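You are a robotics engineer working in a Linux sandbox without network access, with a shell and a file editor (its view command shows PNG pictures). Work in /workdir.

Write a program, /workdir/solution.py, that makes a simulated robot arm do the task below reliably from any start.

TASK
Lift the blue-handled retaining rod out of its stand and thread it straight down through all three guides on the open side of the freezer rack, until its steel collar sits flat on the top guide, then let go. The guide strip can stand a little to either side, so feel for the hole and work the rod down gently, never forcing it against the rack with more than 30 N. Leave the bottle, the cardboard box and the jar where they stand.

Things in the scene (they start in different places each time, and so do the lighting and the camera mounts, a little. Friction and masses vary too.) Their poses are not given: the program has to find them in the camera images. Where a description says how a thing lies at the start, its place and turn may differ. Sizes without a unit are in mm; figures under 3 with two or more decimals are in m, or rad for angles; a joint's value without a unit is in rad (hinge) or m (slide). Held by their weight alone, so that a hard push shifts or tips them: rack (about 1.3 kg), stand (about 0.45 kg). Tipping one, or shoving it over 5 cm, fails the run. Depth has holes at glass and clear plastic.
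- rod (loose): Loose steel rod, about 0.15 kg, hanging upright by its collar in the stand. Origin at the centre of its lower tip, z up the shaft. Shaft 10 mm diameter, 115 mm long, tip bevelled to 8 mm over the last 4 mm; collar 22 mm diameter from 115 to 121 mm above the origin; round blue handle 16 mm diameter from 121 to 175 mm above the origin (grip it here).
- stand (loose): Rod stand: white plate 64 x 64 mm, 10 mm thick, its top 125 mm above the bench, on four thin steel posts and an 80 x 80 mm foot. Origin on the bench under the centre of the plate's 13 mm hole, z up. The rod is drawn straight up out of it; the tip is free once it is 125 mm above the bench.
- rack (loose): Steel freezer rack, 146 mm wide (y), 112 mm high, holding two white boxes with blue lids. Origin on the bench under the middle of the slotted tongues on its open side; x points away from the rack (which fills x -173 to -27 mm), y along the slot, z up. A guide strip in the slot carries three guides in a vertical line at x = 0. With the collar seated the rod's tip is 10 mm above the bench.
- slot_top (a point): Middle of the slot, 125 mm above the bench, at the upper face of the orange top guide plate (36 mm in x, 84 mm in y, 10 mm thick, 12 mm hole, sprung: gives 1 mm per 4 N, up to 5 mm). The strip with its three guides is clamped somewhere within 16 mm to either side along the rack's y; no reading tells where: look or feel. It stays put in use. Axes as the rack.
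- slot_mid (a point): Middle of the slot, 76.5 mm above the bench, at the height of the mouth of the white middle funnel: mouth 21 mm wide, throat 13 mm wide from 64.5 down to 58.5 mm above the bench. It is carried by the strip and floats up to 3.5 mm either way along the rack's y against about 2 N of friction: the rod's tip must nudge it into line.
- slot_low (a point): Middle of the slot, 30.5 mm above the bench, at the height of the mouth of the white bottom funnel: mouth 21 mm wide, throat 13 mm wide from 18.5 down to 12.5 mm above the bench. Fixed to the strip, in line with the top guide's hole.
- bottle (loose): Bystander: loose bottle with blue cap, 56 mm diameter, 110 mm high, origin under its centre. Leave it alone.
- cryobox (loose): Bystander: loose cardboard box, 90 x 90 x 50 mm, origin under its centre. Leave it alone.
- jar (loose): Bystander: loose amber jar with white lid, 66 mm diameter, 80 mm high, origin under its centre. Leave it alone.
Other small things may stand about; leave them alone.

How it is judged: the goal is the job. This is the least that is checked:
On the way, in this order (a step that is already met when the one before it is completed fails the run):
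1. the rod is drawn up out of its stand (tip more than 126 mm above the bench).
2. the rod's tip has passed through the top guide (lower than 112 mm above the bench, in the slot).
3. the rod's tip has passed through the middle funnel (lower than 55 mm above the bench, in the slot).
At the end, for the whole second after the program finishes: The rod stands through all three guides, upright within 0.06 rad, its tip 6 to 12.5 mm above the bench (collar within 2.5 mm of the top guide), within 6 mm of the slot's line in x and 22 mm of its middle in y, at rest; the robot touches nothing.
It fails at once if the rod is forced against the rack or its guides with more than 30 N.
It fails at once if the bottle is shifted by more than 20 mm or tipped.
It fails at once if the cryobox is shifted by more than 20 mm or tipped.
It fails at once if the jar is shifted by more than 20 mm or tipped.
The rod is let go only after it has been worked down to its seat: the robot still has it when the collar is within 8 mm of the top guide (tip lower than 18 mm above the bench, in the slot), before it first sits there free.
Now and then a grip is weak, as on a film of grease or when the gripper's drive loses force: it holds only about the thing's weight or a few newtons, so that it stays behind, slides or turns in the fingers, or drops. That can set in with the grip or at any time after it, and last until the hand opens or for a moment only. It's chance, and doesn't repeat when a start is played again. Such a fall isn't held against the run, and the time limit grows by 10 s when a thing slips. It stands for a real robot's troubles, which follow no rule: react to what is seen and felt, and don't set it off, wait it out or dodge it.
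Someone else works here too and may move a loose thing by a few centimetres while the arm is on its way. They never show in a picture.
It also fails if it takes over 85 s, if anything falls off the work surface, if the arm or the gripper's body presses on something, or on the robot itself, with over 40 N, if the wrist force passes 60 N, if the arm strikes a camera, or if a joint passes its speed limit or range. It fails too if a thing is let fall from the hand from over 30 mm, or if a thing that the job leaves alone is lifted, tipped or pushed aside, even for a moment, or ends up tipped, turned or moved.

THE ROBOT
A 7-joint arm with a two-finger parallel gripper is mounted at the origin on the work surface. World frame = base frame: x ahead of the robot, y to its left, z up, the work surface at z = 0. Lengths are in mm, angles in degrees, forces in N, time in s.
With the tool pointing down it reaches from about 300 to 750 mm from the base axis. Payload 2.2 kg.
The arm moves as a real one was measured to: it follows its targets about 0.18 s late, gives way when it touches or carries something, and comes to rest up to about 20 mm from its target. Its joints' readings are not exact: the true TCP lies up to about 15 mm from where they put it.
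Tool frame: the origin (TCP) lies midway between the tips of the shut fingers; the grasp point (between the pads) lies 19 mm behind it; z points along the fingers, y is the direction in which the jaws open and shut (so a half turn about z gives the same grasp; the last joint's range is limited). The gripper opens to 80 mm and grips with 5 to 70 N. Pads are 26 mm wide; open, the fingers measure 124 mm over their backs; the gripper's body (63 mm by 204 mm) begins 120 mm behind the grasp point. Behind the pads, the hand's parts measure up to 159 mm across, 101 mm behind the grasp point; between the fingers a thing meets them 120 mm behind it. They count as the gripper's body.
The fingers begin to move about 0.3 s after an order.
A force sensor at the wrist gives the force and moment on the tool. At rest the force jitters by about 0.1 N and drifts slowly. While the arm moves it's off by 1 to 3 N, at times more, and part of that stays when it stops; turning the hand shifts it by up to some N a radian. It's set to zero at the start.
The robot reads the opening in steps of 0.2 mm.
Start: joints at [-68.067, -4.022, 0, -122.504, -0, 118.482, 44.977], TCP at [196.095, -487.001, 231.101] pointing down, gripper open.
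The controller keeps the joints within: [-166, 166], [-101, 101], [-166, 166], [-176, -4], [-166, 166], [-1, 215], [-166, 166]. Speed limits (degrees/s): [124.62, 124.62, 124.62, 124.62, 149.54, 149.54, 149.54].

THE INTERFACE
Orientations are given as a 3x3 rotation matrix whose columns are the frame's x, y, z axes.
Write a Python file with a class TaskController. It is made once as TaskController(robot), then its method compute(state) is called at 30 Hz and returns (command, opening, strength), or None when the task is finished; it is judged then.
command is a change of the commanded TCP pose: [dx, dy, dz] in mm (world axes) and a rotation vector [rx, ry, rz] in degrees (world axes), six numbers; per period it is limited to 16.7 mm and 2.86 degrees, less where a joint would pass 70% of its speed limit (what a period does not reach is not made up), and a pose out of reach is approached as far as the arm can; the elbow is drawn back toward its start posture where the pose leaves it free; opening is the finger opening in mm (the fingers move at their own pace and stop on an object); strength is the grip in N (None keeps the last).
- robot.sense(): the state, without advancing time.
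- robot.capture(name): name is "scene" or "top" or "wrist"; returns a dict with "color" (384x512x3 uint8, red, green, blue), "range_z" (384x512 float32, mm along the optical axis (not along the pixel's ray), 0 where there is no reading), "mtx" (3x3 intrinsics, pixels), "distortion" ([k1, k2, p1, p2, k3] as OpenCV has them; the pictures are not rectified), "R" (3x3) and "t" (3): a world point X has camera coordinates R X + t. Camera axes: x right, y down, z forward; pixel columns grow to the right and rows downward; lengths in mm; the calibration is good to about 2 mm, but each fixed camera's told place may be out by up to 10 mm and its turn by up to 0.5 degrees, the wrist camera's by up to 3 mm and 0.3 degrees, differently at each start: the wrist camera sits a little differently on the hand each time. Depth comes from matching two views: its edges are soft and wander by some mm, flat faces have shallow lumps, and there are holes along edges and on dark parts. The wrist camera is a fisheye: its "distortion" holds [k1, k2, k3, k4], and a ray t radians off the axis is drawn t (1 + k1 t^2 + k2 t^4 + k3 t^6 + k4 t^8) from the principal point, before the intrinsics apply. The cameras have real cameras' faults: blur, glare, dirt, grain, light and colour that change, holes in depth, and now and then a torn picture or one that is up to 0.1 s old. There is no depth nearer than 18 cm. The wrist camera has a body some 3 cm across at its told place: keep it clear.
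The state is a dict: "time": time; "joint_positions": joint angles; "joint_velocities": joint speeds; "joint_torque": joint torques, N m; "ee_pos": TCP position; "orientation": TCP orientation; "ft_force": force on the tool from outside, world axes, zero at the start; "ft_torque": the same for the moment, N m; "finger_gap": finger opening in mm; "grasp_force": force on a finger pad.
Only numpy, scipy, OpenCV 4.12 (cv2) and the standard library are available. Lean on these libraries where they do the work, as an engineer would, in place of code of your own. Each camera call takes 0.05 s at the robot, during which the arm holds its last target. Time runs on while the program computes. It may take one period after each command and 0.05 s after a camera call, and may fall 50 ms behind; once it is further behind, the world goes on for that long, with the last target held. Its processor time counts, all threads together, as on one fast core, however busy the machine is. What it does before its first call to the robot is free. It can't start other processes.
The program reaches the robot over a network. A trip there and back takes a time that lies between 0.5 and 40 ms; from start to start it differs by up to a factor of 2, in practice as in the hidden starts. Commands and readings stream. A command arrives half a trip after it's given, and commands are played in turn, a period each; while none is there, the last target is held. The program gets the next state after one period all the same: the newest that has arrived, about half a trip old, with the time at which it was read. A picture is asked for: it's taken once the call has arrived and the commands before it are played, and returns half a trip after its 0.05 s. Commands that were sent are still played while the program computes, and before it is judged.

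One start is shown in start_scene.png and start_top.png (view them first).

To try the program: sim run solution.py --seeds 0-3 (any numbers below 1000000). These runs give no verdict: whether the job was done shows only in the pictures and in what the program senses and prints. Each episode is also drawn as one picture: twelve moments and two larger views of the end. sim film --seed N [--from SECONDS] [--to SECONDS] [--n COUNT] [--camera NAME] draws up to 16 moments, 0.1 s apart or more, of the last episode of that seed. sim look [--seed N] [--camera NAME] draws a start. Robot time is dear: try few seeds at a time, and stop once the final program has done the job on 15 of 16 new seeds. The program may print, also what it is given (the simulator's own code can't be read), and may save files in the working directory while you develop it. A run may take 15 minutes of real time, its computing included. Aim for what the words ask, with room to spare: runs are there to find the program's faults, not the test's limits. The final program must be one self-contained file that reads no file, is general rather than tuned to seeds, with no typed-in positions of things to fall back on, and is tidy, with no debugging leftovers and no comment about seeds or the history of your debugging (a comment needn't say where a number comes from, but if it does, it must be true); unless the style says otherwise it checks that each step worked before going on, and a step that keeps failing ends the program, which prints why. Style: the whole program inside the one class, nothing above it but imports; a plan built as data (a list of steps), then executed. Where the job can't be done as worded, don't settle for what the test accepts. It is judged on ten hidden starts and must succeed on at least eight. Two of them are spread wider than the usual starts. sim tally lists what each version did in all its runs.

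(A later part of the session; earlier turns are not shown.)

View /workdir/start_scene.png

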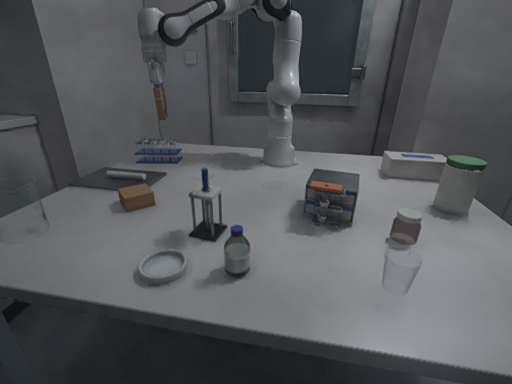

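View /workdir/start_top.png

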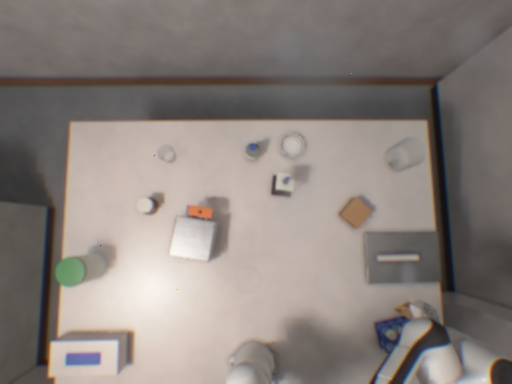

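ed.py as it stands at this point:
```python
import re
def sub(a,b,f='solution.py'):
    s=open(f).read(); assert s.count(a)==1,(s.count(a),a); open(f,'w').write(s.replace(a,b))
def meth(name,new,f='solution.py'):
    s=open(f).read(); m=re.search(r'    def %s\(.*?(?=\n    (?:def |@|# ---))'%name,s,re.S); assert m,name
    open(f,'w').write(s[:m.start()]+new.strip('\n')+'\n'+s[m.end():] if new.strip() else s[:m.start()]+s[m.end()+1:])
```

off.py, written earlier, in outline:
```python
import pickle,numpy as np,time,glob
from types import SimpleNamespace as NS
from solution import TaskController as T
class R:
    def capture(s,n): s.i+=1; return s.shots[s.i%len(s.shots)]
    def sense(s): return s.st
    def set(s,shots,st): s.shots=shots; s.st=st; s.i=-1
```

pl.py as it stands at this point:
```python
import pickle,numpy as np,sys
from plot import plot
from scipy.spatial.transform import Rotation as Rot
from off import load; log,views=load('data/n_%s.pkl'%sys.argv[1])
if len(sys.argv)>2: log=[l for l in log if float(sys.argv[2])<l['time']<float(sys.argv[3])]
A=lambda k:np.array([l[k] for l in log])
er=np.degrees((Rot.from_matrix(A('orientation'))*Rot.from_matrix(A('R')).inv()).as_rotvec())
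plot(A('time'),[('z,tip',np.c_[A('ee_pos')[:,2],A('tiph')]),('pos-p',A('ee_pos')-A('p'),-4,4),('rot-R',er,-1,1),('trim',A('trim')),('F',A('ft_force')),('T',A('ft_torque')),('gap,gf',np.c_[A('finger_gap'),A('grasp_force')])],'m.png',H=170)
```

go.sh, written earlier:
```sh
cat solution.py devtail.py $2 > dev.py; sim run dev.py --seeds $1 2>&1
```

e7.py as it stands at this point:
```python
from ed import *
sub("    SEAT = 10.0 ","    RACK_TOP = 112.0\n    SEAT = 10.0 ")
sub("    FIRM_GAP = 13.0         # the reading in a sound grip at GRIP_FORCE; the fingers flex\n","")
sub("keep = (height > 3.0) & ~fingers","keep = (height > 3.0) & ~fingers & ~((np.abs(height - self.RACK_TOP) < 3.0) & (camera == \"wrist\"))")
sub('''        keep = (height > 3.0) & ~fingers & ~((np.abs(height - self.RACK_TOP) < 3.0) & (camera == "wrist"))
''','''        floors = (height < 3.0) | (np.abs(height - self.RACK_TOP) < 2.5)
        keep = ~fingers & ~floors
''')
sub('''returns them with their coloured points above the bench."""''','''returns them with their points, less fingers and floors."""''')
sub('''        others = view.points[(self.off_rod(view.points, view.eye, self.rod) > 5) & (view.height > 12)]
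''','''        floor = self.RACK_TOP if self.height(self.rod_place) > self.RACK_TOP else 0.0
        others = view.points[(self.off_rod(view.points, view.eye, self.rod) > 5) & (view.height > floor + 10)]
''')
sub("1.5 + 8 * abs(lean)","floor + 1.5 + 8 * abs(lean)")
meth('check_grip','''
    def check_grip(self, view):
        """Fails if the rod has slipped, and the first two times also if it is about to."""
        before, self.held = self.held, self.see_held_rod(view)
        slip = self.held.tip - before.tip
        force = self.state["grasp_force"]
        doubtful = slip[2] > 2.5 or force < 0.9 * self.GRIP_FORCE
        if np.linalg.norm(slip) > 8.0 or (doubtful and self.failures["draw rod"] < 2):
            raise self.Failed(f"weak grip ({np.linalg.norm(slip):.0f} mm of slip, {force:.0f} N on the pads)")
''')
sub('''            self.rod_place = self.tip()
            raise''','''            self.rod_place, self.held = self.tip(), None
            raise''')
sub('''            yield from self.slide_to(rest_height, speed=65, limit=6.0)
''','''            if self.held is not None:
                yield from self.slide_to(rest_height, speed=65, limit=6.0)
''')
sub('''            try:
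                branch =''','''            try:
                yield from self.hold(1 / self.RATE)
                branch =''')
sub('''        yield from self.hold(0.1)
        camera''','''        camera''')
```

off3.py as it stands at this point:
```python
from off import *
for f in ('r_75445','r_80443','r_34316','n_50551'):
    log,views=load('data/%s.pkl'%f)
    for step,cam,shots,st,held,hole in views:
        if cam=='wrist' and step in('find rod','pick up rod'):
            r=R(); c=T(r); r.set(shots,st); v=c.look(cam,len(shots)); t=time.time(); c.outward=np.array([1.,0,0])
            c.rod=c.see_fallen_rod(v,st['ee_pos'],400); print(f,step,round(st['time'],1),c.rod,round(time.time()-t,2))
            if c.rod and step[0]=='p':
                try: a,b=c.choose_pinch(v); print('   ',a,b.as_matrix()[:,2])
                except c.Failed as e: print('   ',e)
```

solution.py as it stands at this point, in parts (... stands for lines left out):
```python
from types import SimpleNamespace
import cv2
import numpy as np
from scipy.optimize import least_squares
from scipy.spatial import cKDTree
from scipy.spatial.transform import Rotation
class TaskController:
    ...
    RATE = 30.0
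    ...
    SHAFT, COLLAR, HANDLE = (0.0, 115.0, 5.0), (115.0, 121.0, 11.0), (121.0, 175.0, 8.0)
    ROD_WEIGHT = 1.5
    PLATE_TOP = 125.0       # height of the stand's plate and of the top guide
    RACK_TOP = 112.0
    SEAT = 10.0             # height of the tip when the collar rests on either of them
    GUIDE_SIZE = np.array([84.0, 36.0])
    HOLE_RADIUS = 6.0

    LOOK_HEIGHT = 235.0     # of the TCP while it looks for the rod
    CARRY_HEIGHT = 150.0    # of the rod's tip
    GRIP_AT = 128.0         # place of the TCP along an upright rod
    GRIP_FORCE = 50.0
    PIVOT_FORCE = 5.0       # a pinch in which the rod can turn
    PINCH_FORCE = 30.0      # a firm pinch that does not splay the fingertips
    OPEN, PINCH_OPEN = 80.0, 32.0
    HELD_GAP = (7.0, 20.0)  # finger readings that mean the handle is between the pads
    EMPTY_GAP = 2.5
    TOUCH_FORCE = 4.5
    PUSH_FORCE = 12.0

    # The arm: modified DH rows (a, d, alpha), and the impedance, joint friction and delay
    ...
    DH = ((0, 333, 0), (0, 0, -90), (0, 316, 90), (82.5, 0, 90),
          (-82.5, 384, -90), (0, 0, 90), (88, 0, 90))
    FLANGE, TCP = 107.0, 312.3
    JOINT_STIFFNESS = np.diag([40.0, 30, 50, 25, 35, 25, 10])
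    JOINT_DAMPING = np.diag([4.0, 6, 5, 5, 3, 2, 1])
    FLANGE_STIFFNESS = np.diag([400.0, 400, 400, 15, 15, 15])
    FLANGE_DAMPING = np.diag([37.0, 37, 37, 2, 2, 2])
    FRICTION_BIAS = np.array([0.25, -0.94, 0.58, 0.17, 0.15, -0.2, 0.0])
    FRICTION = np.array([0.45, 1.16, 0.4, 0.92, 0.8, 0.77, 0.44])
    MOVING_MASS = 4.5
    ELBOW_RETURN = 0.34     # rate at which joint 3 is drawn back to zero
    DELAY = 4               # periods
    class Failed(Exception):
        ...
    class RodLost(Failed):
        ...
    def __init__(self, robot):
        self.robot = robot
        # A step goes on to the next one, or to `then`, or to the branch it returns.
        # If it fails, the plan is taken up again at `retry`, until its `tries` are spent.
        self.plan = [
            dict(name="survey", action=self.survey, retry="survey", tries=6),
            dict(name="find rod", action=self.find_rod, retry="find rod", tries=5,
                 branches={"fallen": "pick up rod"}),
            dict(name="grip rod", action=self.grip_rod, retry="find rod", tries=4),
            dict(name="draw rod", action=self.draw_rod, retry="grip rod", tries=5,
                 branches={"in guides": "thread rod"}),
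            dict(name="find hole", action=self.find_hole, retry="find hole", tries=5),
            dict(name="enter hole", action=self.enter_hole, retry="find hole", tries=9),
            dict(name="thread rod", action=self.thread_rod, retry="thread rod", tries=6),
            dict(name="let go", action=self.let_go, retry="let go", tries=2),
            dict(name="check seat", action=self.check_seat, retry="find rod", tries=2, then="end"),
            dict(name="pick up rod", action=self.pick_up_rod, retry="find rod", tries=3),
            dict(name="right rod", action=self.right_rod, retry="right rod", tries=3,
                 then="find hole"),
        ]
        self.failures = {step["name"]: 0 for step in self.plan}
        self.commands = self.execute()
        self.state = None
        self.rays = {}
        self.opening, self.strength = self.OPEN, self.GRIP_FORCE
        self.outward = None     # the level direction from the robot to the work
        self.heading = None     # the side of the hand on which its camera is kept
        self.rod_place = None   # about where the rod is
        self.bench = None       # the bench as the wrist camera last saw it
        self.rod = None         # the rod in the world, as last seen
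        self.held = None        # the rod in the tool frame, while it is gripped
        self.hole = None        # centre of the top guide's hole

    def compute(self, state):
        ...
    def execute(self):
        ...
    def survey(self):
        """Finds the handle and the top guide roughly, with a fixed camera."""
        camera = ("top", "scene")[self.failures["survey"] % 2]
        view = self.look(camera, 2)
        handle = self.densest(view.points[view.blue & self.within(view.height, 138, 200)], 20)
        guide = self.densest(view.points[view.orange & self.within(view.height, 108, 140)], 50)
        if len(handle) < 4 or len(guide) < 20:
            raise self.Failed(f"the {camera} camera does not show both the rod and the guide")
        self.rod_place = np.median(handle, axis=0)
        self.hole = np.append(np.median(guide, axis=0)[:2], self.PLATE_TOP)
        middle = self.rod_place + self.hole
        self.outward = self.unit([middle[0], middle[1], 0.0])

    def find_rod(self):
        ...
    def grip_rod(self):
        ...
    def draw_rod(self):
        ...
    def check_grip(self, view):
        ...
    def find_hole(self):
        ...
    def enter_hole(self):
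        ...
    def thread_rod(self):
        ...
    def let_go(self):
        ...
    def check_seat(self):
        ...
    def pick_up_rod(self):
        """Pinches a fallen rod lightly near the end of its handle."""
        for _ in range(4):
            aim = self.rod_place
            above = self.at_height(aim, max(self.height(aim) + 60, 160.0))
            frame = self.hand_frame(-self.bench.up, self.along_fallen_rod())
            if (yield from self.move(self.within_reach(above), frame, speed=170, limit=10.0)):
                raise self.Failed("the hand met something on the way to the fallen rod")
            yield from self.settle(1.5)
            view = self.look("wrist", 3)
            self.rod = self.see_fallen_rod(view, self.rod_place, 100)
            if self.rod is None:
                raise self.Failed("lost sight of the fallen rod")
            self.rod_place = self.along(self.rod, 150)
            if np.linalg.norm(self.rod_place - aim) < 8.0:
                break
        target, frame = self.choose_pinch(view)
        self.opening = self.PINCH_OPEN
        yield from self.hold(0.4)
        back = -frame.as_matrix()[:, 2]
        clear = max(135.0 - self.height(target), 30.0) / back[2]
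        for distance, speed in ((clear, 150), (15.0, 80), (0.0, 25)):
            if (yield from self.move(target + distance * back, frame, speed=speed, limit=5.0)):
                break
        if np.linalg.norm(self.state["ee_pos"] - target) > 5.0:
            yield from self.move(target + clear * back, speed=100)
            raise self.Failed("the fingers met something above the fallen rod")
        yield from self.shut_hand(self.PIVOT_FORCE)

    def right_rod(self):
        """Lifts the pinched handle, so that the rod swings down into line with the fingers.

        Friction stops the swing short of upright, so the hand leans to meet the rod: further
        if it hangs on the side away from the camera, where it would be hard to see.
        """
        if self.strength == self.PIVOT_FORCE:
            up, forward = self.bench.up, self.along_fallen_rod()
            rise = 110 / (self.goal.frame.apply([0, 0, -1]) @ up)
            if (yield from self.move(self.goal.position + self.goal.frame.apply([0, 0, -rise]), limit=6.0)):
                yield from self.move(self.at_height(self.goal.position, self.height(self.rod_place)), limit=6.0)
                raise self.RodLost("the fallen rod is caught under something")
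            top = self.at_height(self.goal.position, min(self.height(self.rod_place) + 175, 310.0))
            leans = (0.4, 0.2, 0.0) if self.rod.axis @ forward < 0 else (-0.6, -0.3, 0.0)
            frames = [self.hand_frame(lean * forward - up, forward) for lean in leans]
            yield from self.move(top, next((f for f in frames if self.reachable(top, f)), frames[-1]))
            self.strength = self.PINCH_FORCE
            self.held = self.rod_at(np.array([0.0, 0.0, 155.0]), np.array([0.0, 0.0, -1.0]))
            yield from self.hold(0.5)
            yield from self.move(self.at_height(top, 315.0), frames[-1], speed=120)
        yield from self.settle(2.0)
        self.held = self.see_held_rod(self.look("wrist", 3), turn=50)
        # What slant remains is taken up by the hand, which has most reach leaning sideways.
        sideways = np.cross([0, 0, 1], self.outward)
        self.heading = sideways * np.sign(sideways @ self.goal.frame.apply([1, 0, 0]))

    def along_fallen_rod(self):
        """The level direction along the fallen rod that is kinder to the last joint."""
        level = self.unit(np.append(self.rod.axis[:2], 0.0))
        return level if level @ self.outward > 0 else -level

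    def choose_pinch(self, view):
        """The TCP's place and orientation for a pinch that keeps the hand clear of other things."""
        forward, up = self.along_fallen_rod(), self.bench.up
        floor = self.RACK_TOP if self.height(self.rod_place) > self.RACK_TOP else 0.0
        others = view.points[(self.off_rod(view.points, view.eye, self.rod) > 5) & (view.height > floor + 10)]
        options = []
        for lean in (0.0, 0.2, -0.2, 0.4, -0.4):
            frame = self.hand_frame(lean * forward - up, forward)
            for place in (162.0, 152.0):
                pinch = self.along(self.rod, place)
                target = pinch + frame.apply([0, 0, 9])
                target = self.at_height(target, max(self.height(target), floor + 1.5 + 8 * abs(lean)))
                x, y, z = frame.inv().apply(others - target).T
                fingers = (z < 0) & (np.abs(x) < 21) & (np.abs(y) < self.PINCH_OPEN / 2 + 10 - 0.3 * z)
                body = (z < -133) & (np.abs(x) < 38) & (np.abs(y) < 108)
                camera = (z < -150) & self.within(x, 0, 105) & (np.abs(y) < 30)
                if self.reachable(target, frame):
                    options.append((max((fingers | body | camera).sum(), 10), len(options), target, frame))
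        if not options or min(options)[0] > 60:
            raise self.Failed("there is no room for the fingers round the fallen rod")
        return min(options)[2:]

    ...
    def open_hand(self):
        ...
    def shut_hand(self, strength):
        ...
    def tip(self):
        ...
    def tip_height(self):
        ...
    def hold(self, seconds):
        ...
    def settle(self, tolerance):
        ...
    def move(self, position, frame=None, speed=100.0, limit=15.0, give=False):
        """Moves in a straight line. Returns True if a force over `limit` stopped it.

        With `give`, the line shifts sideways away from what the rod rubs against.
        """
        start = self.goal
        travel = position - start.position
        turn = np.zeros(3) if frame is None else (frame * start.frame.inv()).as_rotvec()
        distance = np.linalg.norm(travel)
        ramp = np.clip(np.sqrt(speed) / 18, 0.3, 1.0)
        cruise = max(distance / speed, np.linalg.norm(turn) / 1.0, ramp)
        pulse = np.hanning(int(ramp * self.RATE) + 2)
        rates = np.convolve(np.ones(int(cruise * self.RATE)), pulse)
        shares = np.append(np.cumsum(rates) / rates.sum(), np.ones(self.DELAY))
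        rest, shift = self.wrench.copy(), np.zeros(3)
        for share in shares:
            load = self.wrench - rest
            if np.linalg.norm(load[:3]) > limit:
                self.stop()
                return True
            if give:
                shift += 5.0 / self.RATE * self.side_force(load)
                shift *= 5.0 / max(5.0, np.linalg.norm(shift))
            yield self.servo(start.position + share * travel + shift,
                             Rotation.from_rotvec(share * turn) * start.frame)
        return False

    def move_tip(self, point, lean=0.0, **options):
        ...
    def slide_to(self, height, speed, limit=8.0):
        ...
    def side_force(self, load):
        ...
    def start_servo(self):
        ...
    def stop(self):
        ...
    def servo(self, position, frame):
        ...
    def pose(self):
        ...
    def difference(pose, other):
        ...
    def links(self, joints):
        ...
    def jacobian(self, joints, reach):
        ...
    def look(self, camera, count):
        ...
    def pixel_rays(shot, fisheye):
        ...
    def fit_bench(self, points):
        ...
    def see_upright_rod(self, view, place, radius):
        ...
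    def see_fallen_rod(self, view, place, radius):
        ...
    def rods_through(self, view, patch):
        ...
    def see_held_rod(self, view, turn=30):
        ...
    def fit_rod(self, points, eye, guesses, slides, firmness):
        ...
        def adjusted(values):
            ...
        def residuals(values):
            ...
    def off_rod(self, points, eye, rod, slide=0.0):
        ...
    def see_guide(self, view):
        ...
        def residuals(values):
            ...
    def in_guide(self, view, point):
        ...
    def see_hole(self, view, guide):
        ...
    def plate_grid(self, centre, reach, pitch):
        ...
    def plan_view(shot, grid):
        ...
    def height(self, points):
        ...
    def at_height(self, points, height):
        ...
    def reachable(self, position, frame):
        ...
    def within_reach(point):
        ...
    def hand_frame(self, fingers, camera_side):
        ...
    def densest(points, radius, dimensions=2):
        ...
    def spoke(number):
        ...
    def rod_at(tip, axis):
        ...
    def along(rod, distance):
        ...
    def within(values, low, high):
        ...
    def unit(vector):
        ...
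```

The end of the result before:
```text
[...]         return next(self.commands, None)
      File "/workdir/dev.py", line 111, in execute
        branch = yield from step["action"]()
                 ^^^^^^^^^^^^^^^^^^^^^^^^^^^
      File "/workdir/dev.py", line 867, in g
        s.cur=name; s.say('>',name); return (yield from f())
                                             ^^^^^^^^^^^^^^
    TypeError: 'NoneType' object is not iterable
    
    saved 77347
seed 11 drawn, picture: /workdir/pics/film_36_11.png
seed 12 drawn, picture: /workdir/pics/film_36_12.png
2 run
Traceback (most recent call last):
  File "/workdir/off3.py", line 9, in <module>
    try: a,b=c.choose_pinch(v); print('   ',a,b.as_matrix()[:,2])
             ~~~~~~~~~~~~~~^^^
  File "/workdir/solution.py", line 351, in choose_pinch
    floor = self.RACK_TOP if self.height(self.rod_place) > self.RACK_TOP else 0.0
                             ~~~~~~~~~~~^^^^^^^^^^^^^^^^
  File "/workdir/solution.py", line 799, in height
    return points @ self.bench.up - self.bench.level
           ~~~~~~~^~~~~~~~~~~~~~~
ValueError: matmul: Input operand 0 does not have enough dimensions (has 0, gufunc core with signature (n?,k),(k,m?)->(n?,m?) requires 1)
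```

```bash
cd /workdir; python3 - <<'E'
from ed import *
sub('''        camera = ("top"''','''        yield from self.hold(0.1)
        camera = ("top"''')
E
sed -i "s/if c.rod and step\[0\]=='p':/if c.rod: c.rod_place=c.along(c.rod,150)\n            if c.rod and (step[0]=='p' or f[0]=='n'):/" off3.py; OMP_NUM_THREADS=1 python3 off3.py | cut -c1-140 | tail -12
echo DIST=30 >> drop.py;  sh go.sh 9 drop.py >o2.txt; grep -q Traceback o2.txt || { echo DIST=130 >> drop.py; sh go.sh 11-12 drop.py >>o2.txt; }; grep -vE "guide \[|rod \(arr|printed" o2.txt| cut -c1-150; wc -l solution.py
```

```text
r_34316 find rod 18.4 namespace(tip=array([603.95, 158.2 ,  11.47]), axis=array([-0.01, -1.  ,  0.05]), support=347) 0.05
r_34316 pick up rod 21.4 namespace(tip=array([604.57, 154.91,   9.64]), axis=array([ 0.  , -1.  ,  0.06]), support=774) 0.06
    [605.24  -0.22  11.36] [ 0.01 -0.38 -0.92]
n_50551 find rod 4.7 None 0.0
n_50551 find rod 20.4 namespace(tip=array([ 515.8 , -189.81,  120.49]), axis=array([-0.99, -0.12,  0.04]), support=502) 0.07
    [ 355.25 -209.53  118.89] [ 0.01 -0.02 -1.  ]
n_50551 find rod 22.8 None 0.0
n_50551 find rod 25.1 namespace(tip=array([ 519.41, -192.64,  119.08]), axis=array([-0.99, -0.11,  0.04]), support=233) 0.06
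    [ 358.53 -210.04  117.49] [ 0.01 -0.02 -1.  ]
n_50551 find rod 27.6 None 0.07
n_50551 find rod 30.0 namespace(tip=array([ 515.2 , -191.03,  121.17]), axis=array([-0.99, -0.12,  0.04]), support=584) 0.09
    [ 356.33 -210.27  121.35] [ 0.21  0.01 -0.98]
seed 9: ran (36.2 s, 0.86 s of it while the program computed)
  peaks (forces smoothed over 0.04 s; joint_speed as a share of its limit): {'wrist_N': 2.39, 'joint_speed': 0.35}
      0.0 > survey
      0.4 > find rod
      4.8 > grip rod
      9.5 > draw rod
      11.9   held [ -0.29   0.35 127.39] [-0.28  0.56] 294 gap 13.0 tip [660.25 100.43 110.45] h 102.4
      13.2 > find hole
      13.3   held [ -1.42   0.9  127.59] [0.24 0.31] 188 gap 13.0 tip [657.89 100.66 157.6 ] h 149.4
      15.3 FORCED DROP 28.605551415193453
    16.6 s, find hole: the rod is not seen clearly in the hand
      16.8 > find hole
      16.9   held [-32.09   1.99 152.3 ] [12.5  -0.08] 44 gap 0.5 tip [ 499.55 -188.49  131.35] h 124.3
    16.9 s, find hole: the rod has left the fingers
      17.0 > find rod
      20.4   rod None
      20.4   fallen (array([ 513.6 , -190.84,  120.5 ]), array([-0.98, -0.2 ,  0.04]), 'h 113.1 122.5', 474)
      20.5 > pick up rod
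      23.0   fallen (array([ 512.11, -189.96,  120.85]), array([-0.98, -0.2 ,  0.05]), 'h 113.2 122.7', 1410)
      28.0 > right rod
    33.5 s, right rod: the rod is not seen clearly in the hand
      33.7 > right rod
    34.3 s, right rod: the rod is not seen clearly in the hand
      34.4 > right rod
    34.8 s, right rod: the rod is not seen clearly in the hand
    Giving up: 'right rod' keeps failing (the rod is not seen clearly in the hand).
    saved 96135
seed 9 drawn, picture: /workdir/pics/film_37_9.png
1 run
seed 11: ran (37.88 s, 0.82 s of it while the program computed)
  peaks (forces smoothed over 0.04 s; joint_speed as a share of its limit): {'wrist_N': 4.12, 'joint_speed': 0.53}
      0.0 > survey
      0.4 > find rod
      3.5 > grip rod
      10.6 > draw rod
      13.0   held [  0.5    1.47 128.16] [-0.15  0.15] 305 gap 13.0 tip [ 503.2  -204.81  105.21] h 101.5
      14.3 > find hole
      14.5   held [ -0.35   1.2  127.72] [0.09 0.29] 216 gap 13.0 tip [ 501.62 -203.7   153.39] h 149.7
      15.7 FORCED DROP 126.52939364813959
    17.0 s, find hole: the rod has left the fingers
      17.0 > find rod
      20.4   rod None
      20.4   fallen (array([ 454.28, -175.39,    9.5 ]), array([0.44, 0.9 , 0.05]), 'h 4.2 13.5', 357)
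      20.5 > pick up rod
      23.0   fallen (array([ 458.18, -175.74,    8.21]), array([0.44, 0.9 , 0.05]), 'h 4.1 13.8', 665)
      29.0 > right rod
    35.4 s, right rod: the rod is not seen clearly in the hand
      35.5 > right rod
    35.9 s, right rod: the rod is not seen clearly in the hand
      36.1 > right rod
    36.5 s, right rod: the rod is not seen clearly in the hand
    Giving up: 'right rod' keeps failing (the rod is not seen clearly in the hand).
    saved 76830
seed 12: ran (54.65 s, 1.07 s of it while the program computed)
  peaks (forces smoothed over 0.04 s; joint_speed as a share of its limit): {'wrist_N': 4.32, 'joint_speed': 0.4}
      0.0 > survey
      0.4 > find rod
      5.1 > grip rod
      9.9 > draw rod
      12.3   held [ -0.45  -1.61 127.64] [-0.18  0.62] 303 gap 13.0 tip [611.8  231.33 109.73] h 102.4
      13.7 > find hole
      13.8   held [ -0.21  -0.73 127.8 ] [-0.21  0.17] 209 gap 13.0 tip [611.26 230.91 157.01] h 149.7
      15.4 FORCED DROP 129.88496369212845
    16.7 s, find hole: the rod has left the fingers
      16.7 > find rod
      20.1   rod None
      20.1   fallen (array([495.21, -33.12,   9.95]), array([0.56, 0.82, 0.05]), 'h 4.2 13.5', 384)
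      20.2 > pick up rod
      23.2   fallen (array([493.38, -27.6 ,  10.93]), array([0.57, 0.82, 0.05]), 'h 4.7 13.5', 620)
      29.1 > right rod
      35.4   held [ 11.56  -0.65 154.81] [-2.48  0.06] 450 gap 12.6 tip [600.42 132.7  166.46] h 159.5
      35.5 > find hole
      35.6   held [ 11.93  -0.83 154.5 ] [-2.6   0.22] 309 gap 12.6 tip [600.53 132.94 166.79] h 159.8
      38.6   held [ 12.48  -0.07 154.48] [-2.77 -0.06] 644 gap 12.6 tip [500.52 -86.64 154.96] h 148.5
      38.6   hole [497.86 -83.75 131.36]
      40.8   held [ 12.16   0.11 154.65] [-2.61 -0.16] 627 gap 12.6 tip [499.8  -97.37 154.43] h 147.9
      40.8   hole [497.67 -83.25 131.27]
      40.9 > enter hole
      44.1   held [ 13.1    0.11 154.33] [-3.   -0.24] 309 gap 12.6 tip [497.83 -82.58 113.33] h 106.8
      44.3 > thread rod
      50.3   held [ 13.14   0.29 153.88] [-3.02 -0.22] 374 gap 12.6 tip [499.14 -82.26  15.95] h 9.6
      50.3 > let go
      52.8 > check seat
    53.2 s: the rod is seated.
    saved 40522
seed 11 drawn, picture: /workdir/pics/film_39_11.png
seed 12 drawn, picture: /workdir/pics/film_39_12.png
2 run
857 solution.py
```

```bash
cd /workdir; cat > v9.py <<'E'
from off import *
import cv2
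rows=[]
for f in ('96135','76830'):
    log,views=load('data/n_%s.pkl'%f)
    step,cam,shots,st,held,hole=[v for v in views if v[0]=='right rod'][0]
    r=R(); c=T(r); r.set(shots,st); v=c.look(cam,3); P=(v.points[v.height>128.5]-st['ee_pos'])@st['orientation']; P=P[(abs(P[:,1])<14)&(np.linalg.norm(P,axis=1)<190)]
    im=np.full((700,800,3),255,np.uint8)
    for p in P: cv2.circle(im,(int(400+p[0]*3),int(150+p[2]*3)),2,(0,0,255),-1)
    cv2.drawMarker(im,(400,150),(0,0,0)); print(st['finger_gap'],len(P))
    rows.append(np.hstack([im,cv2.resize(shots[0]['color'][130:270,186:326,::-1],(700,700),interpolation=cv2.INTER_CUBIC)]))
cv2.imwrite('m.png',np.vstack(rows))
E
python3 v9.py; grep -c "def " solution.py; grep "def " solution.py | sort | uniq -d
```

View /workdir/m.png

```text
12.993 1782
11.346 1367
62
        def residuals(values):
```

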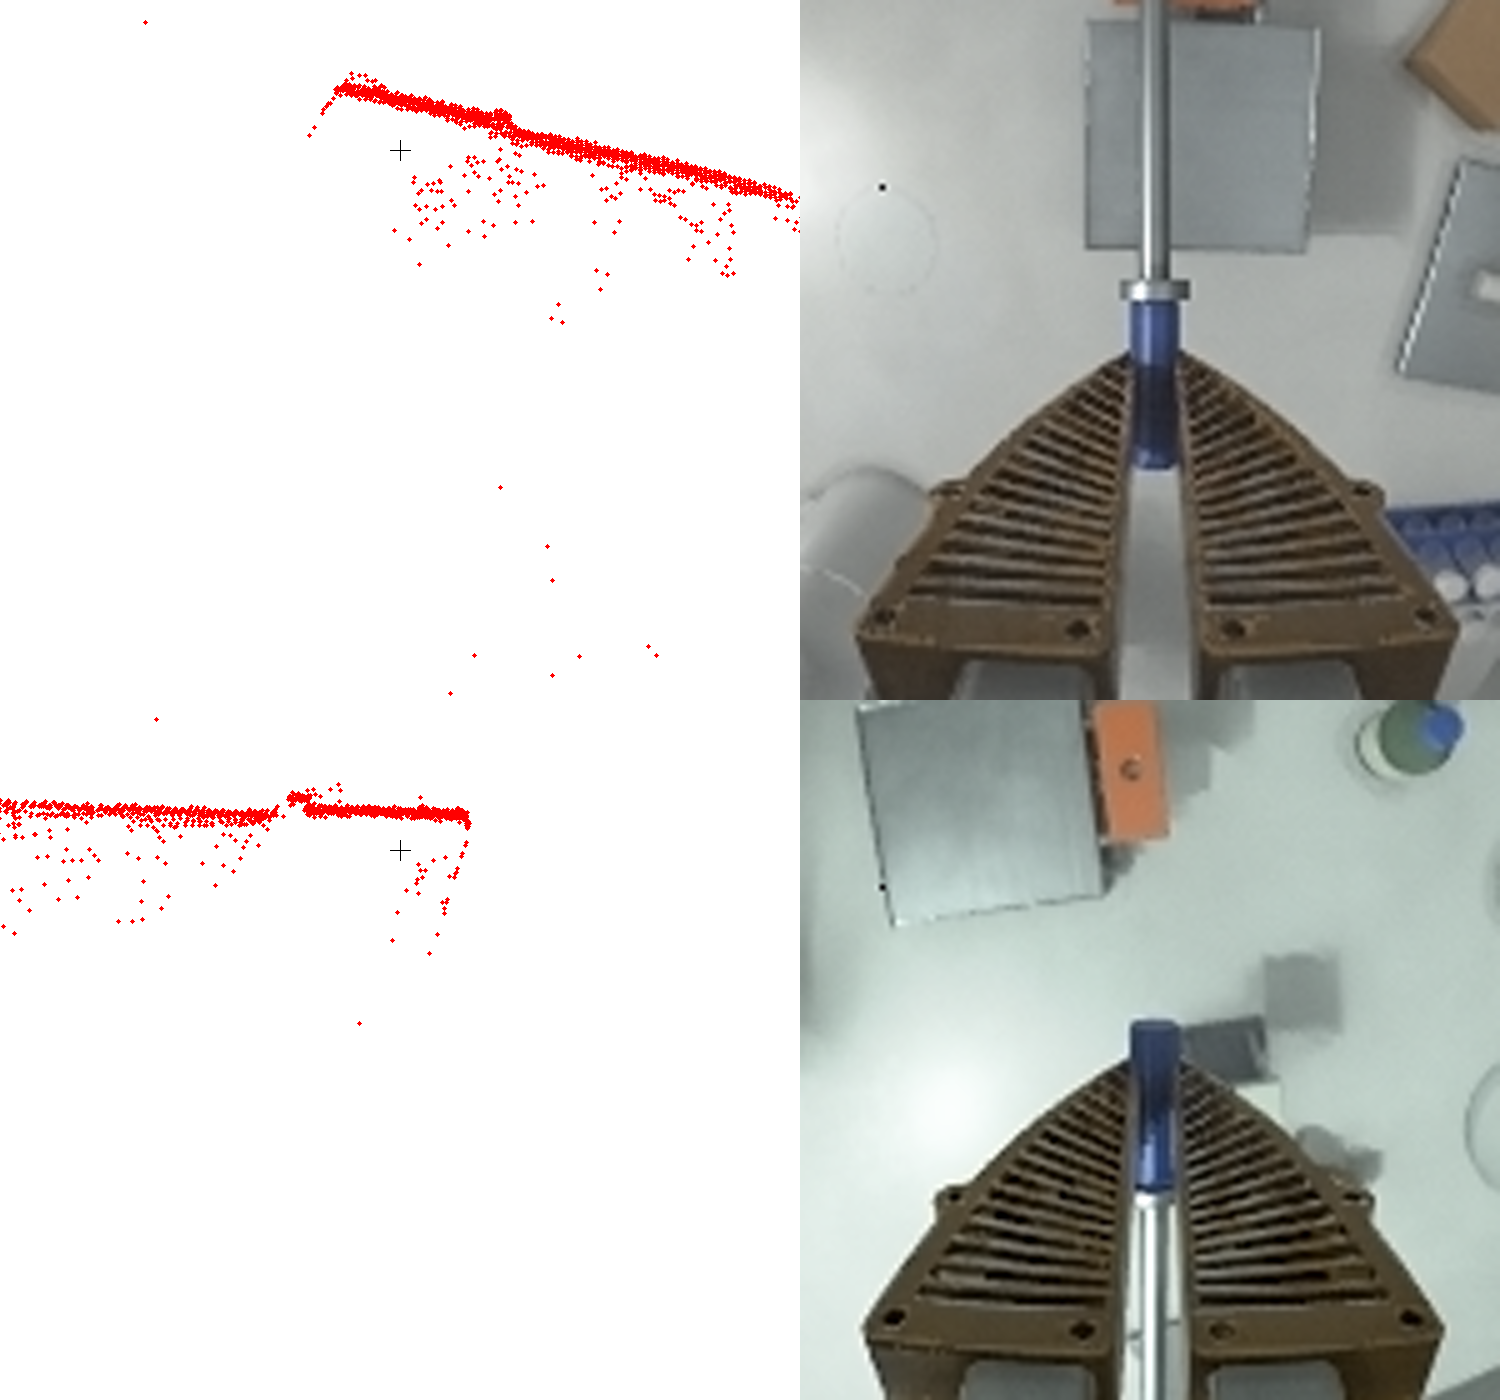

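```bash
cd /workdir; python3 - <<'E'
from off import *
for f in ('n_96135','n_76830','n_40522','r_34316','r_80443'):
    log,v=load('data/%s.pkl'%f); L=[l for l in log if l['step'] in('pick up rod','right rod') and l['finger_gap']<25]
    print(f,[(round(float(l['finger_gap']),1),round(float(l['grasp_force']),1)) for l in L[:8]+L[10::25]])
E
cat > e8.py <<'E'
from ed import *
sub("    PIVOT_FORCE = 5.0       # a pinch in which the rod can turn\n","    LEAST_FORCE = 5.0       # of the gripper's drive\n    PIVOT_FORCE = 2.2       # on the pads, in a pinch that lets the rod turn by its weight\n")
sub('''        yield from self.shut_hand(self.PIVOT_FORCE)
''','''        yield from self.shut_hand(self.LEAST_FORCE)
''')
meth('right_rod','''
    def right_rod(self):
        """Lifts the pinched handle, so that the rod swings down into line with the fingers.

        Friction stops the swing short of upright, so the hand leans to meet the rod: further
        if it hangs on the side away from the camera, where it would be hard to see.
        """
        up, forward = self.bench.up, self.along_fallen_rod()
        pinch = self.goal
        back = pinch.frame.apply([0, 0, -1])
        top = self.at_height(pinch.position + 110 * back, min(self.height(self.rod_place) + 175, 310.0))
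        leans = (0.2, 0.1, 0.0) if self.rod.axis @ forward < 0 else (-0.4, -0.2, 0.0)
        frames = [self.hand_frame(lean * forward - up, forward) for lean in leans]
        try:
            yield from self.move(pinch.position + 8 * back, speed=40)
            yield from self.ease_pinch()
            if (yield from self.move(pinch.position + 110 * back, limit=6.0)):
                raise self.Failed("the fallen rod is caught under something")
            yield from self.move(top, next((f for f in frames if self.reachable(top, f)), frames[-1]))
            self.opening, self.strength = 0.0, self.PINCH_FORCE
            yield from self.hold(0.5)
            yield from self.move(self.at_height(top, 315.0), frames[-1], speed=120)
            yield from self.settle(2.0)
            self.held = self.rod_at(np.array([0.0, 0.0, 155.0]), np.array([0.0, 0.0, -1.0]))
            self.held = self.see_held_rod(self.look("wrist", 3), turn=44)
        except self.Failed:
            self.strength = self.LEAST_FORCE
            yield from self.move(pinch.position + 110 * back, pinch.frame, limit=6.0)
            yield from self.move(pinch.position + 5 * back, limit=6.0)
            raise
        # What slant remains is taken up by the hand, which has most reach leaning sideways.
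        sideways = np.cross([0, 0, 1], self.outward)
        self.heading = sideways * np.sign(sideways @ self.goal.frame.apply([1, 0, 0]))

    def ease_pinch(self):
        """Opens the fingers by a hair, until their flex presses with no more than PIVOT_FORCE."""
        self.opening = self.state["finger_gap"]
        for _ in range(6):
            excess = self.state["grasp_force"] - self.PIVOT_FORCE
            if excess < 0.4:
                return
            self.opening += self.PINCH_GIVE * excess
            yield from self.hold(0.45)
            print("EASE", self.opening, self.state["finger_gap"], self.state["grasp_force"])
''')
sub("    OPEN, PINCH_OPEN","    PINCH_GIVE = 0.15       # mm of opening per N less\n    OPEN, PINCH_OPEN")
sub('''action=self.right_rod, retry="right rod", tries=3,
                 then="find hole"),''','''action=self.right_rod, retry="find rod", tries=2, then="find hole"),''')
sub("for place in (162.0, 152.0):","for place in (164.0, 154.0):")
E
python3 e8.py; sh go.sh 11 drop.py >o2.txt;  grep -vE "guide \[|rod \(arr|printed" o2.txt| cut -c1-150
```

```text
n_96135 [(22.0, 0.0), (18.7, 0.0), (15.6, 1.2), (14.3, 5.0), (14.3, 5.0), (14.3, 5.0), (14.3, 5.0), (14.3, 5.0), (14.3, 5.0), (14.3, 5.0), (14.3, 5.0), (14.3, 5.0), (13.0, 30.0), (13.0, 30.0), (13.0, 30.0)]
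n_76830 [(22.7, 0.0), (19.6, 0.0), (16.3, 0.6), (14.5, 5.0), (14.3, 5.0), (14.5, 5.0), (14.5, 5.0), (14.5, 5.0), (14.3, 5.0), (14.3, 5.0), (14.3, 5.0), (14.3, 5.0), (14.3, 5.0), (11.3, 30.0), (11.3, 30.0), (11.3, 30.0)]
n_40522 [(22.0, 0.0), (18.7, 0.0), (15.6, 0.9), (14.3, 5.0), (14.3, 5.0), (14.3, 5.0), (14.3, 5.0), (14.3, 5.0), (14.3, 5.0), (14.3, 5.0), (14.1, 5.0), (13.9, 5.0), (12.6, 30.0), (12.6, 30.0), (12.6, 30.0), (12.6, 30.0)]
r_34316 [(22.0, 0.0), (18.7, 0.4), (15.6, 0.8), (14.1, 5.0), (14.1, 5.0), (14.1, 5.0), (14.1, 5.0), (14.1, 5.0), (14.1, 5.0), (13.9, 5.0), (13.9, 5.0), (13.9, 5.0), (12.6, 30.0), (12.6, 30.0), (12.6, 30.0)]
r_80443 [(22.7, 0.0), (19.6, 0.1), (16.3, 0.1), (14.3, 4.9), (14.3, 5.0), (14.3, 5.0), (14.3, 5.0), (14.3, 5.0), (14.3, 5.0), (14.3, 5.0), (14.5, 5.0), (14.3, 5.0), (13.0, 30.0), (13.0, 30.0), (13.0, 30.0)]
seed 11: ran (80.85 s, 1.32 s of it while the program computed)
  peaks (forces smoothed over 0.04 s; joint_speed as a share of its limit): {'wrist_N': 6.57, 'joint_speed': 0.59}
      0.0 > survey
      0.4 > find rod
      3.4 > grip rod
      10.4 > draw rod
      12.8   held [  0.44   1.15 127.68] [-0.09  0.36] 295 gap 13.0 tip [ 503.1  -204.4   105.98] h 102.2
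      14.2 > find hole
      14.3   held [ -0.47   1.1  127.31] [0.27 0.33] 212 gap 13.0 tip [ 501.17 -203.4   153.31] h 149.6
      15.5 FORCED DROP 126.4691237524746
    16.8 s, find hole: the rod has left the fingers
      16.8 > find rod
      20.2   rod None
      20.2   fallen (array([ 460.65, -176.38,    9.53]), array([0.32, 0.95, 0.05]), 'h 4.1 13.7', 333)
      20.4 > pick up rod
      23.2   fallen (array([ 465.21, -176.62,    8.6 ]), array([0.31, 0.95, 0.05]), 'h 4.2 13.9', 680)
      29.2 > right rod
    EASE 14.690503958565882 14.274000000000001 4.9757094494998455
    EASE 15.106860375990859 15.189000000000002 1.898692511022091
    37.9 s, right rod: the rod has left the fingers
      37.9 > find rod
      44.2   rod None
      44.2   fallen (array([567.58, -25.65,   5.78]), array([-0.26, -0.96,  0.09]), 'h 4.4 16.9', 443)
      44.3 > pick up rod
      47.0   fallen (array([566.7 , -47.77,  10.21]), array([-0.27, -0.96,  0.06]), 'h 8.0 16.0', 451)
      49.1   fallen (array([567.13, -41.93,   8.23]), array([-0.26, -0.96,  0.07]), 'h 6.6 16.9', 617)
    49.1 s, pick up rod: there is no room for the fingers round the fallen rod
      49.3 > find rod
      53.6   rod None
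      53.6   fallen (array([566.74, -25.  ,   5.33]), array([-0.26, -0.96,  0.09]), 'h 4.6 16.7', 459)
      53.8 > pick up rod
      56.5   fallen (array([569.53, -33.68,   7.26]), array([-0.25, -0.96,  0.08]), 'h 5.3 17.0', 746)
      58.5   fallen (array([571.11, -28.71,   6.72]), array([-0.26, -0.96,  0.08]), 'h 5.0 16.9', 717)
    65.6 s, pick up rod: the fingers met something above the fallen rod
      65.7 > find rod
      70.8   rod None
      70.8   fallen (array([566.49, -25.69,   5.49]), array([-0.25, -0.96,  0.09]), 'h 4.4 16.9', 475)
      71.0 > pick up rod
      73.7   fallen (array([571.1 , -27.53,   6.54]), array([-0.25, -0.96,  0.08]), 'h 4.6 16.8', 820)
    79.5 s, pick up rod: the fingers shut to 22 mm, not on the handle
    Giving up: 'pick up rod' keeps failing (the fingers shut to 22 mm, not on the handle).
    saved 76830
seed 11 drawn, picture: /workdir/pics/film_40_11.png
1 run
```

```bash
cd /workdir; python3 pl.py 76830 27 40; sim film --seed 11 --from 31 --to 36 --n 12 --camera scene
```

View /workdir/m.png

```text
picture: /workdir/pics/part_2_11.png
```

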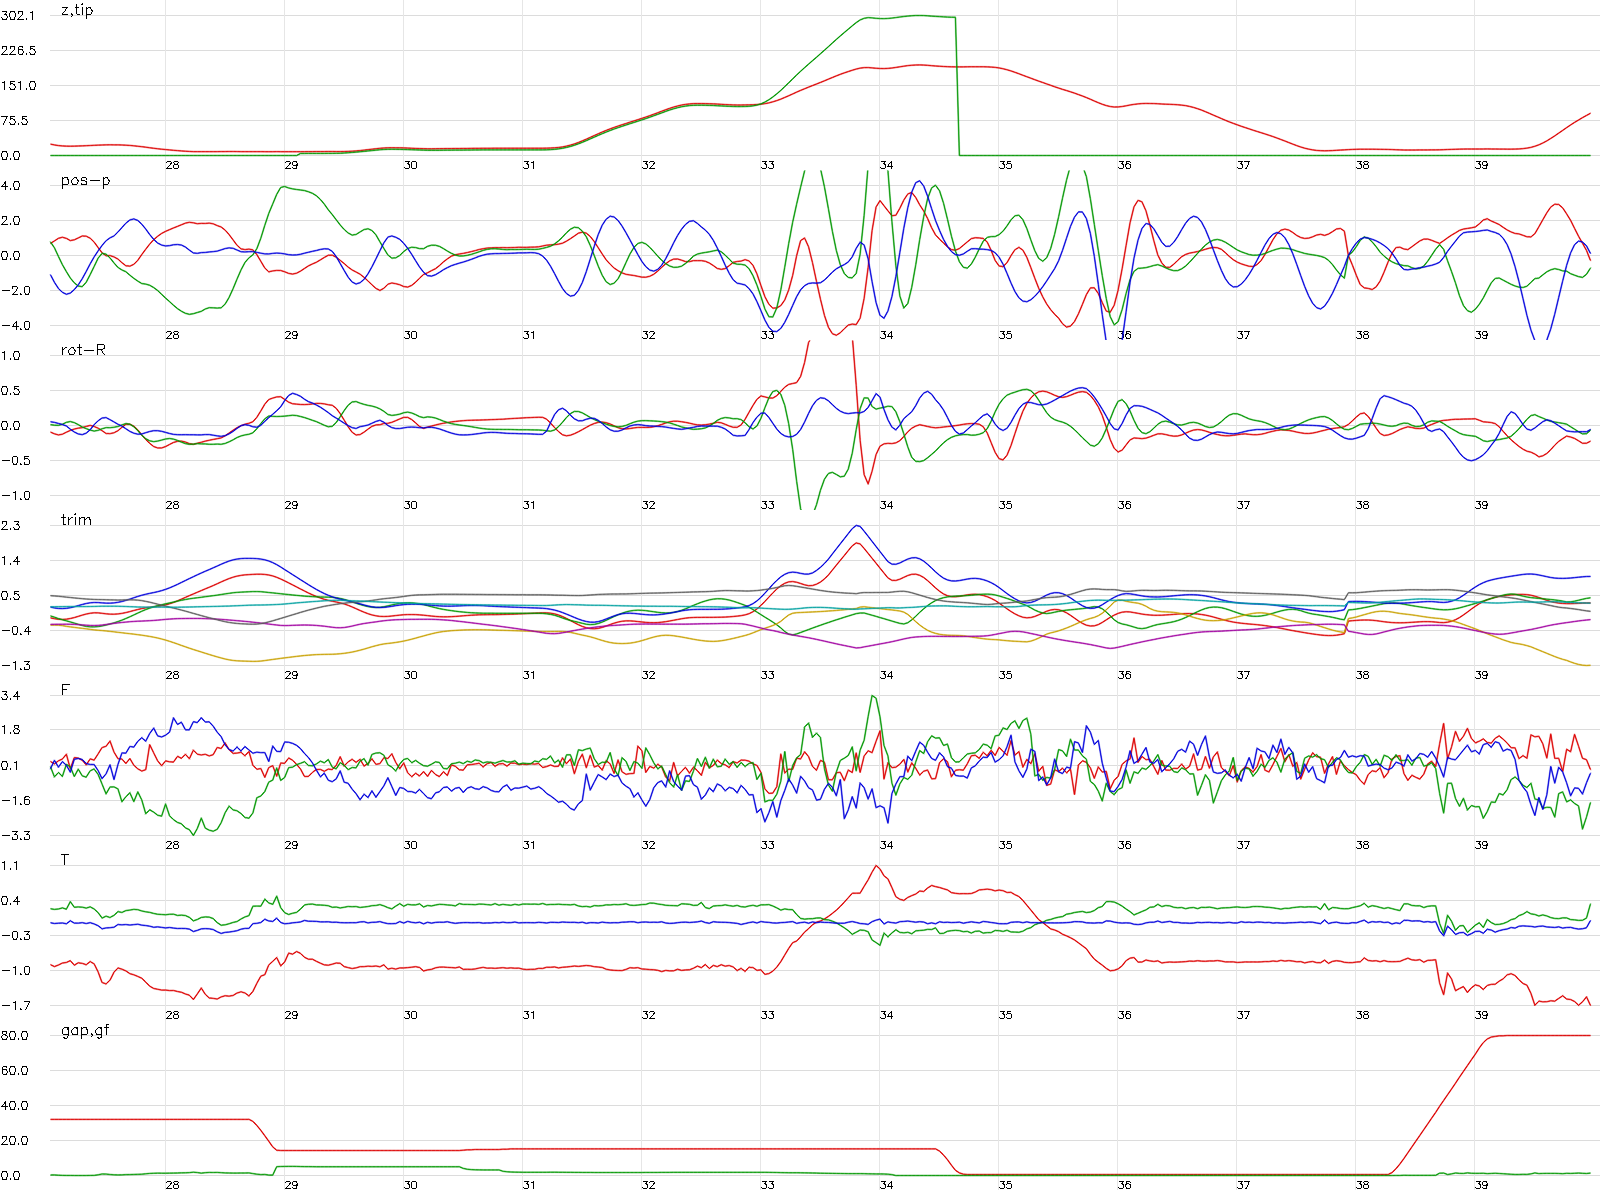

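```bash
cd /workdir; cat > e9.py <<'E'
from ed import *
meth('right_rod','''
    def right_rod(self):
        """Lifts the pinched handle and eases the pinch, so that the rod swings down.

        The floor catches the tip some 20 degrees short of upright. The hand leans to meet
        the rod there: further if it hangs on the side where the camera could not see it.
        """
        up, forward = self.bench.up, self.along_fallen_rod()
        pinch = self.goal
        back = pinch.frame.apply([0, 0, -1])
        top = pinch.position + back * (self.floor() + 144 - self.height(pinch.position)) / (back @ up)
        leans = (0.25, 0.12, 0.0) if self.rod.axis @ forward < 0 else (-0.45, -0.25, 0.0)
        frames = [self.hand_frame(lean * forward - up, forward) for lean in leans]
        try:
            if (yield from self.move(top, speed=100, limit=6.0)):
                raise self.Failed("the fallen rod is caught under something")
            yield from self.move(top, next((f for f in frames if self.reachable(top, f)), frames[-1]))
            yield from self.ease_pinch()
            self.opening, self.strength = 0.0, self.PINCH_FORCE
            yield from self.hold(0.6)
            yield from self.move(self.at_height(top, 315.0), frames[-1], speed=130)
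            yield from self.settle(2.0)
            self.held = self.rod_at(np.array([0.0, 0.0, 155.0]), np.array([0.0, 0.0, -1.0]))
            self.held = self.see_held_rod(self.look("wrist", 3), turn=44)
        except self.Failed:
            if self.held is not None:
                self.strength = self.LEAST_FORCE
                yield from self.move(top, pinch.frame, limit=6.0)
                yield from self.move(pinch.position + 5 * back, limit=6.0)
            raise
        # What slant remains is taken up by the hand, which has most reach leaning sideways.
        sideways = np.cross([0, 0, 1], self.outward)
        self.heading = sideways * np.sign(sideways @ self.goal.frame.apply([1, 0, 0]))
''')
meth('ease_pinch','''
    def ease_pinch(self):
        """Opens the fingers by a hair, until their flex presses with about PIVOT_FORCE."""
        self.opening = self.state["finger_gap"]
        for _ in range(4):
            excess = self.state["grasp_force"] - self.PIVOT_FORCE
            if excess < 0.5:
                break
            self.opening += self.PINCH_GIVE * excess
            yield from self.hold(0.7)

    def floor(self):
        """The height of what the fallen rod lies on."""
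        return self.RACK_TOP if self.height(self.rod_place) > self.RACK_TOP else 0.0
''')
sub("        floor = self.RACK_TOP if self.height(self.rod_place) > self.RACK_TOP else 0.0\n","        floor = self.floor()\n")
sub("PINCH_GIVE = 0.15 ","PINCH_GIVE = 0.25 ")
sub("np.linalg.norm(turn) / 1.0","np.linalg.norm(turn) / min(speed / 170, 1.0)")
sub("(np.abs(x) < 21)","(np.abs(x) < 20 - 0.08 * z)")
sub("min(options)[0] > 60","min(options)[0] > 40")
E
python3 e9.py; sh go.sh 11 drop.py >o2.txt; echo DIST=30 >> drop.py; sh go.sh 9 drop.py >>o2.txt;  grep -vE "guide \[|rod \(arr|printed" o2.txt| cut -c1-150
```

```text
seed 11: ran (35.48 s, 0.49 s of it while the program computed)
  peaks (forces smoothed over 0.04 s; joint_speed as a share of its limit): {'wrist_N': 6.78, 'joint_speed': 0.16}
      0.0 > survey
      0.3 > find rod
      3.4 > grip rod
      10.4 > draw rod
      12.8   held [  0.26   1.24 127.62] [0.04 0.28] 298 gap 13.0 tip [ 502.79 -204.43  105.95] h 102.2
      14.1 > find hole
      14.3   held [  0.13   1.57 127.55] [-0.1  0. ] 206 gap 13.0 tip [ 501.92 -203.99  152.98] h 149.2
      15.4 FORCED DROP 126.76905225875568
      18.3   held [  4.11  18.63 144.19] [-2.8  -6.17] 472 gap 13.0 tip [529.69  21.57 132.65] h 128.9
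      18.3   hole [542.31  39.25 128.7 ]
      21.2   held [  4.49  10.64 151.2 ] [-2.83 -3.16] 631 gap 12.4 tip [529.67  49.8  145.25] h 142.3
      21.2   hole [541.09  39.51 128.31]
      21.3 > enter hole
      25.0   held [  4.72   9.91 151.53] [-2.93 -2.83] 315 gap 12.4 tip [541.81  39.67 109.72] h 106.3
      25.1 > thread rod
      31.1   held [  4.74   9.68 150.96] [-2.92 -2.84] 355 gap 12.4 tip [542.77  40.94  12.91] h 9.6
      31.1 > let go
      33.6 > check seat
    34.0 s: the rod is seated.
    saved 76830
seed 11 drawn, picture: /workdir/pics/film_41_11.png
1 run
seed 9: ran (54.4 s, 1.12 s of it while the program computed)
  peaks (forces smoothed over 0.04 s; joint_speed as a share of its limit): {'wrist_N': 4.95, 'joint_speed': 0.35}
      0.0 > survey
      0.3 > find rod
      4.7 > grip rod
      9.4 > draw rod
      11.8   held [ -1.36   0.72 129.38] [0.07 0.13] 278 gap 11.2 tip [659.88 100.05 108.52] h 100.5
      13.2 > find hole
      13.3   held [ -3.03   1.15 129.41] [ 0.69 -0.09] 174 gap 11.2 tip [656.91 100.61 157.81] h 149.7
      15.3 FORCED DROP 28.580080335234946
    16.6 s, find hole: the rod is not seen clearly in the hand
      16.8 > find hole
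      17.0   held [-19.06   0.83 124.11] [ 9.4  -0.09] 39 gap 0.5 tip [ 513.16 -188.29  161.61] h 154.4
    17.0 s, find hole: the rod has left the fingers
      17.1 > find rod
      20.4   rod None
      20.4   fallen (array([ 520.25, -189.25,  120.33]), array([-0.98, -0.19,  0.04]), 'h 112.9 121.9', 467)
      20.6 > pick up rod
      23.4   fallen (array([ 516.19, -188.99,  120.97]), array([-0.98, -0.19,  0.04]), 'h 113.2 122.5', 1314)
      28.4 > right rod
      35.0   held [ 21.99   1.55 153.65] [-9.12  0.06] 584 gap 10.2 tip [ 349.6  -220.48  165.88] h 158.8
      35.1 > find hole
      35.2   held [ 21.28   0.54 155.65] [-8.89  0.3 ] 397 gap 10.2 tip [ 349.01 -219.97  163.74] h 156.7
      38.3   held [ 23.27   0.71 154.85] [-9.61  0.22] 822 gap 10.2 tip [ 541.59 -201.28  156.75] h 148.4
      38.3   hole [ 543.35 -197.2   133.33]
      40.5   held [ 23.51   1.11 154.74] [-9.63  0.19] 816 gap 10.2 tip [ 542.44 -210.37  156.62] h 148.2
      40.5   hole [ 543.39 -197.25  133.29]
      40.6 > enter hole
      43.7   held [ 23.79   0.49 154.7 ] [-9.78  0.41] 409 gap 10.2 tip [ 543.27 -196.97  115.09] h 106.8
      43.8 > thread rod
      50.0   held [ 24.15   0.57 154.31] [-9.81  0.41] 477 gap 10.2 tip [ 544.99 -197.08   16.71] h 9.1
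      50.0 > let go
      52.5 > check seat
    52.9 s: the rod is seated.
    saved 96135
seed 9 drawn, picture: /workdir/pics/film_42_9.png
1 run
```

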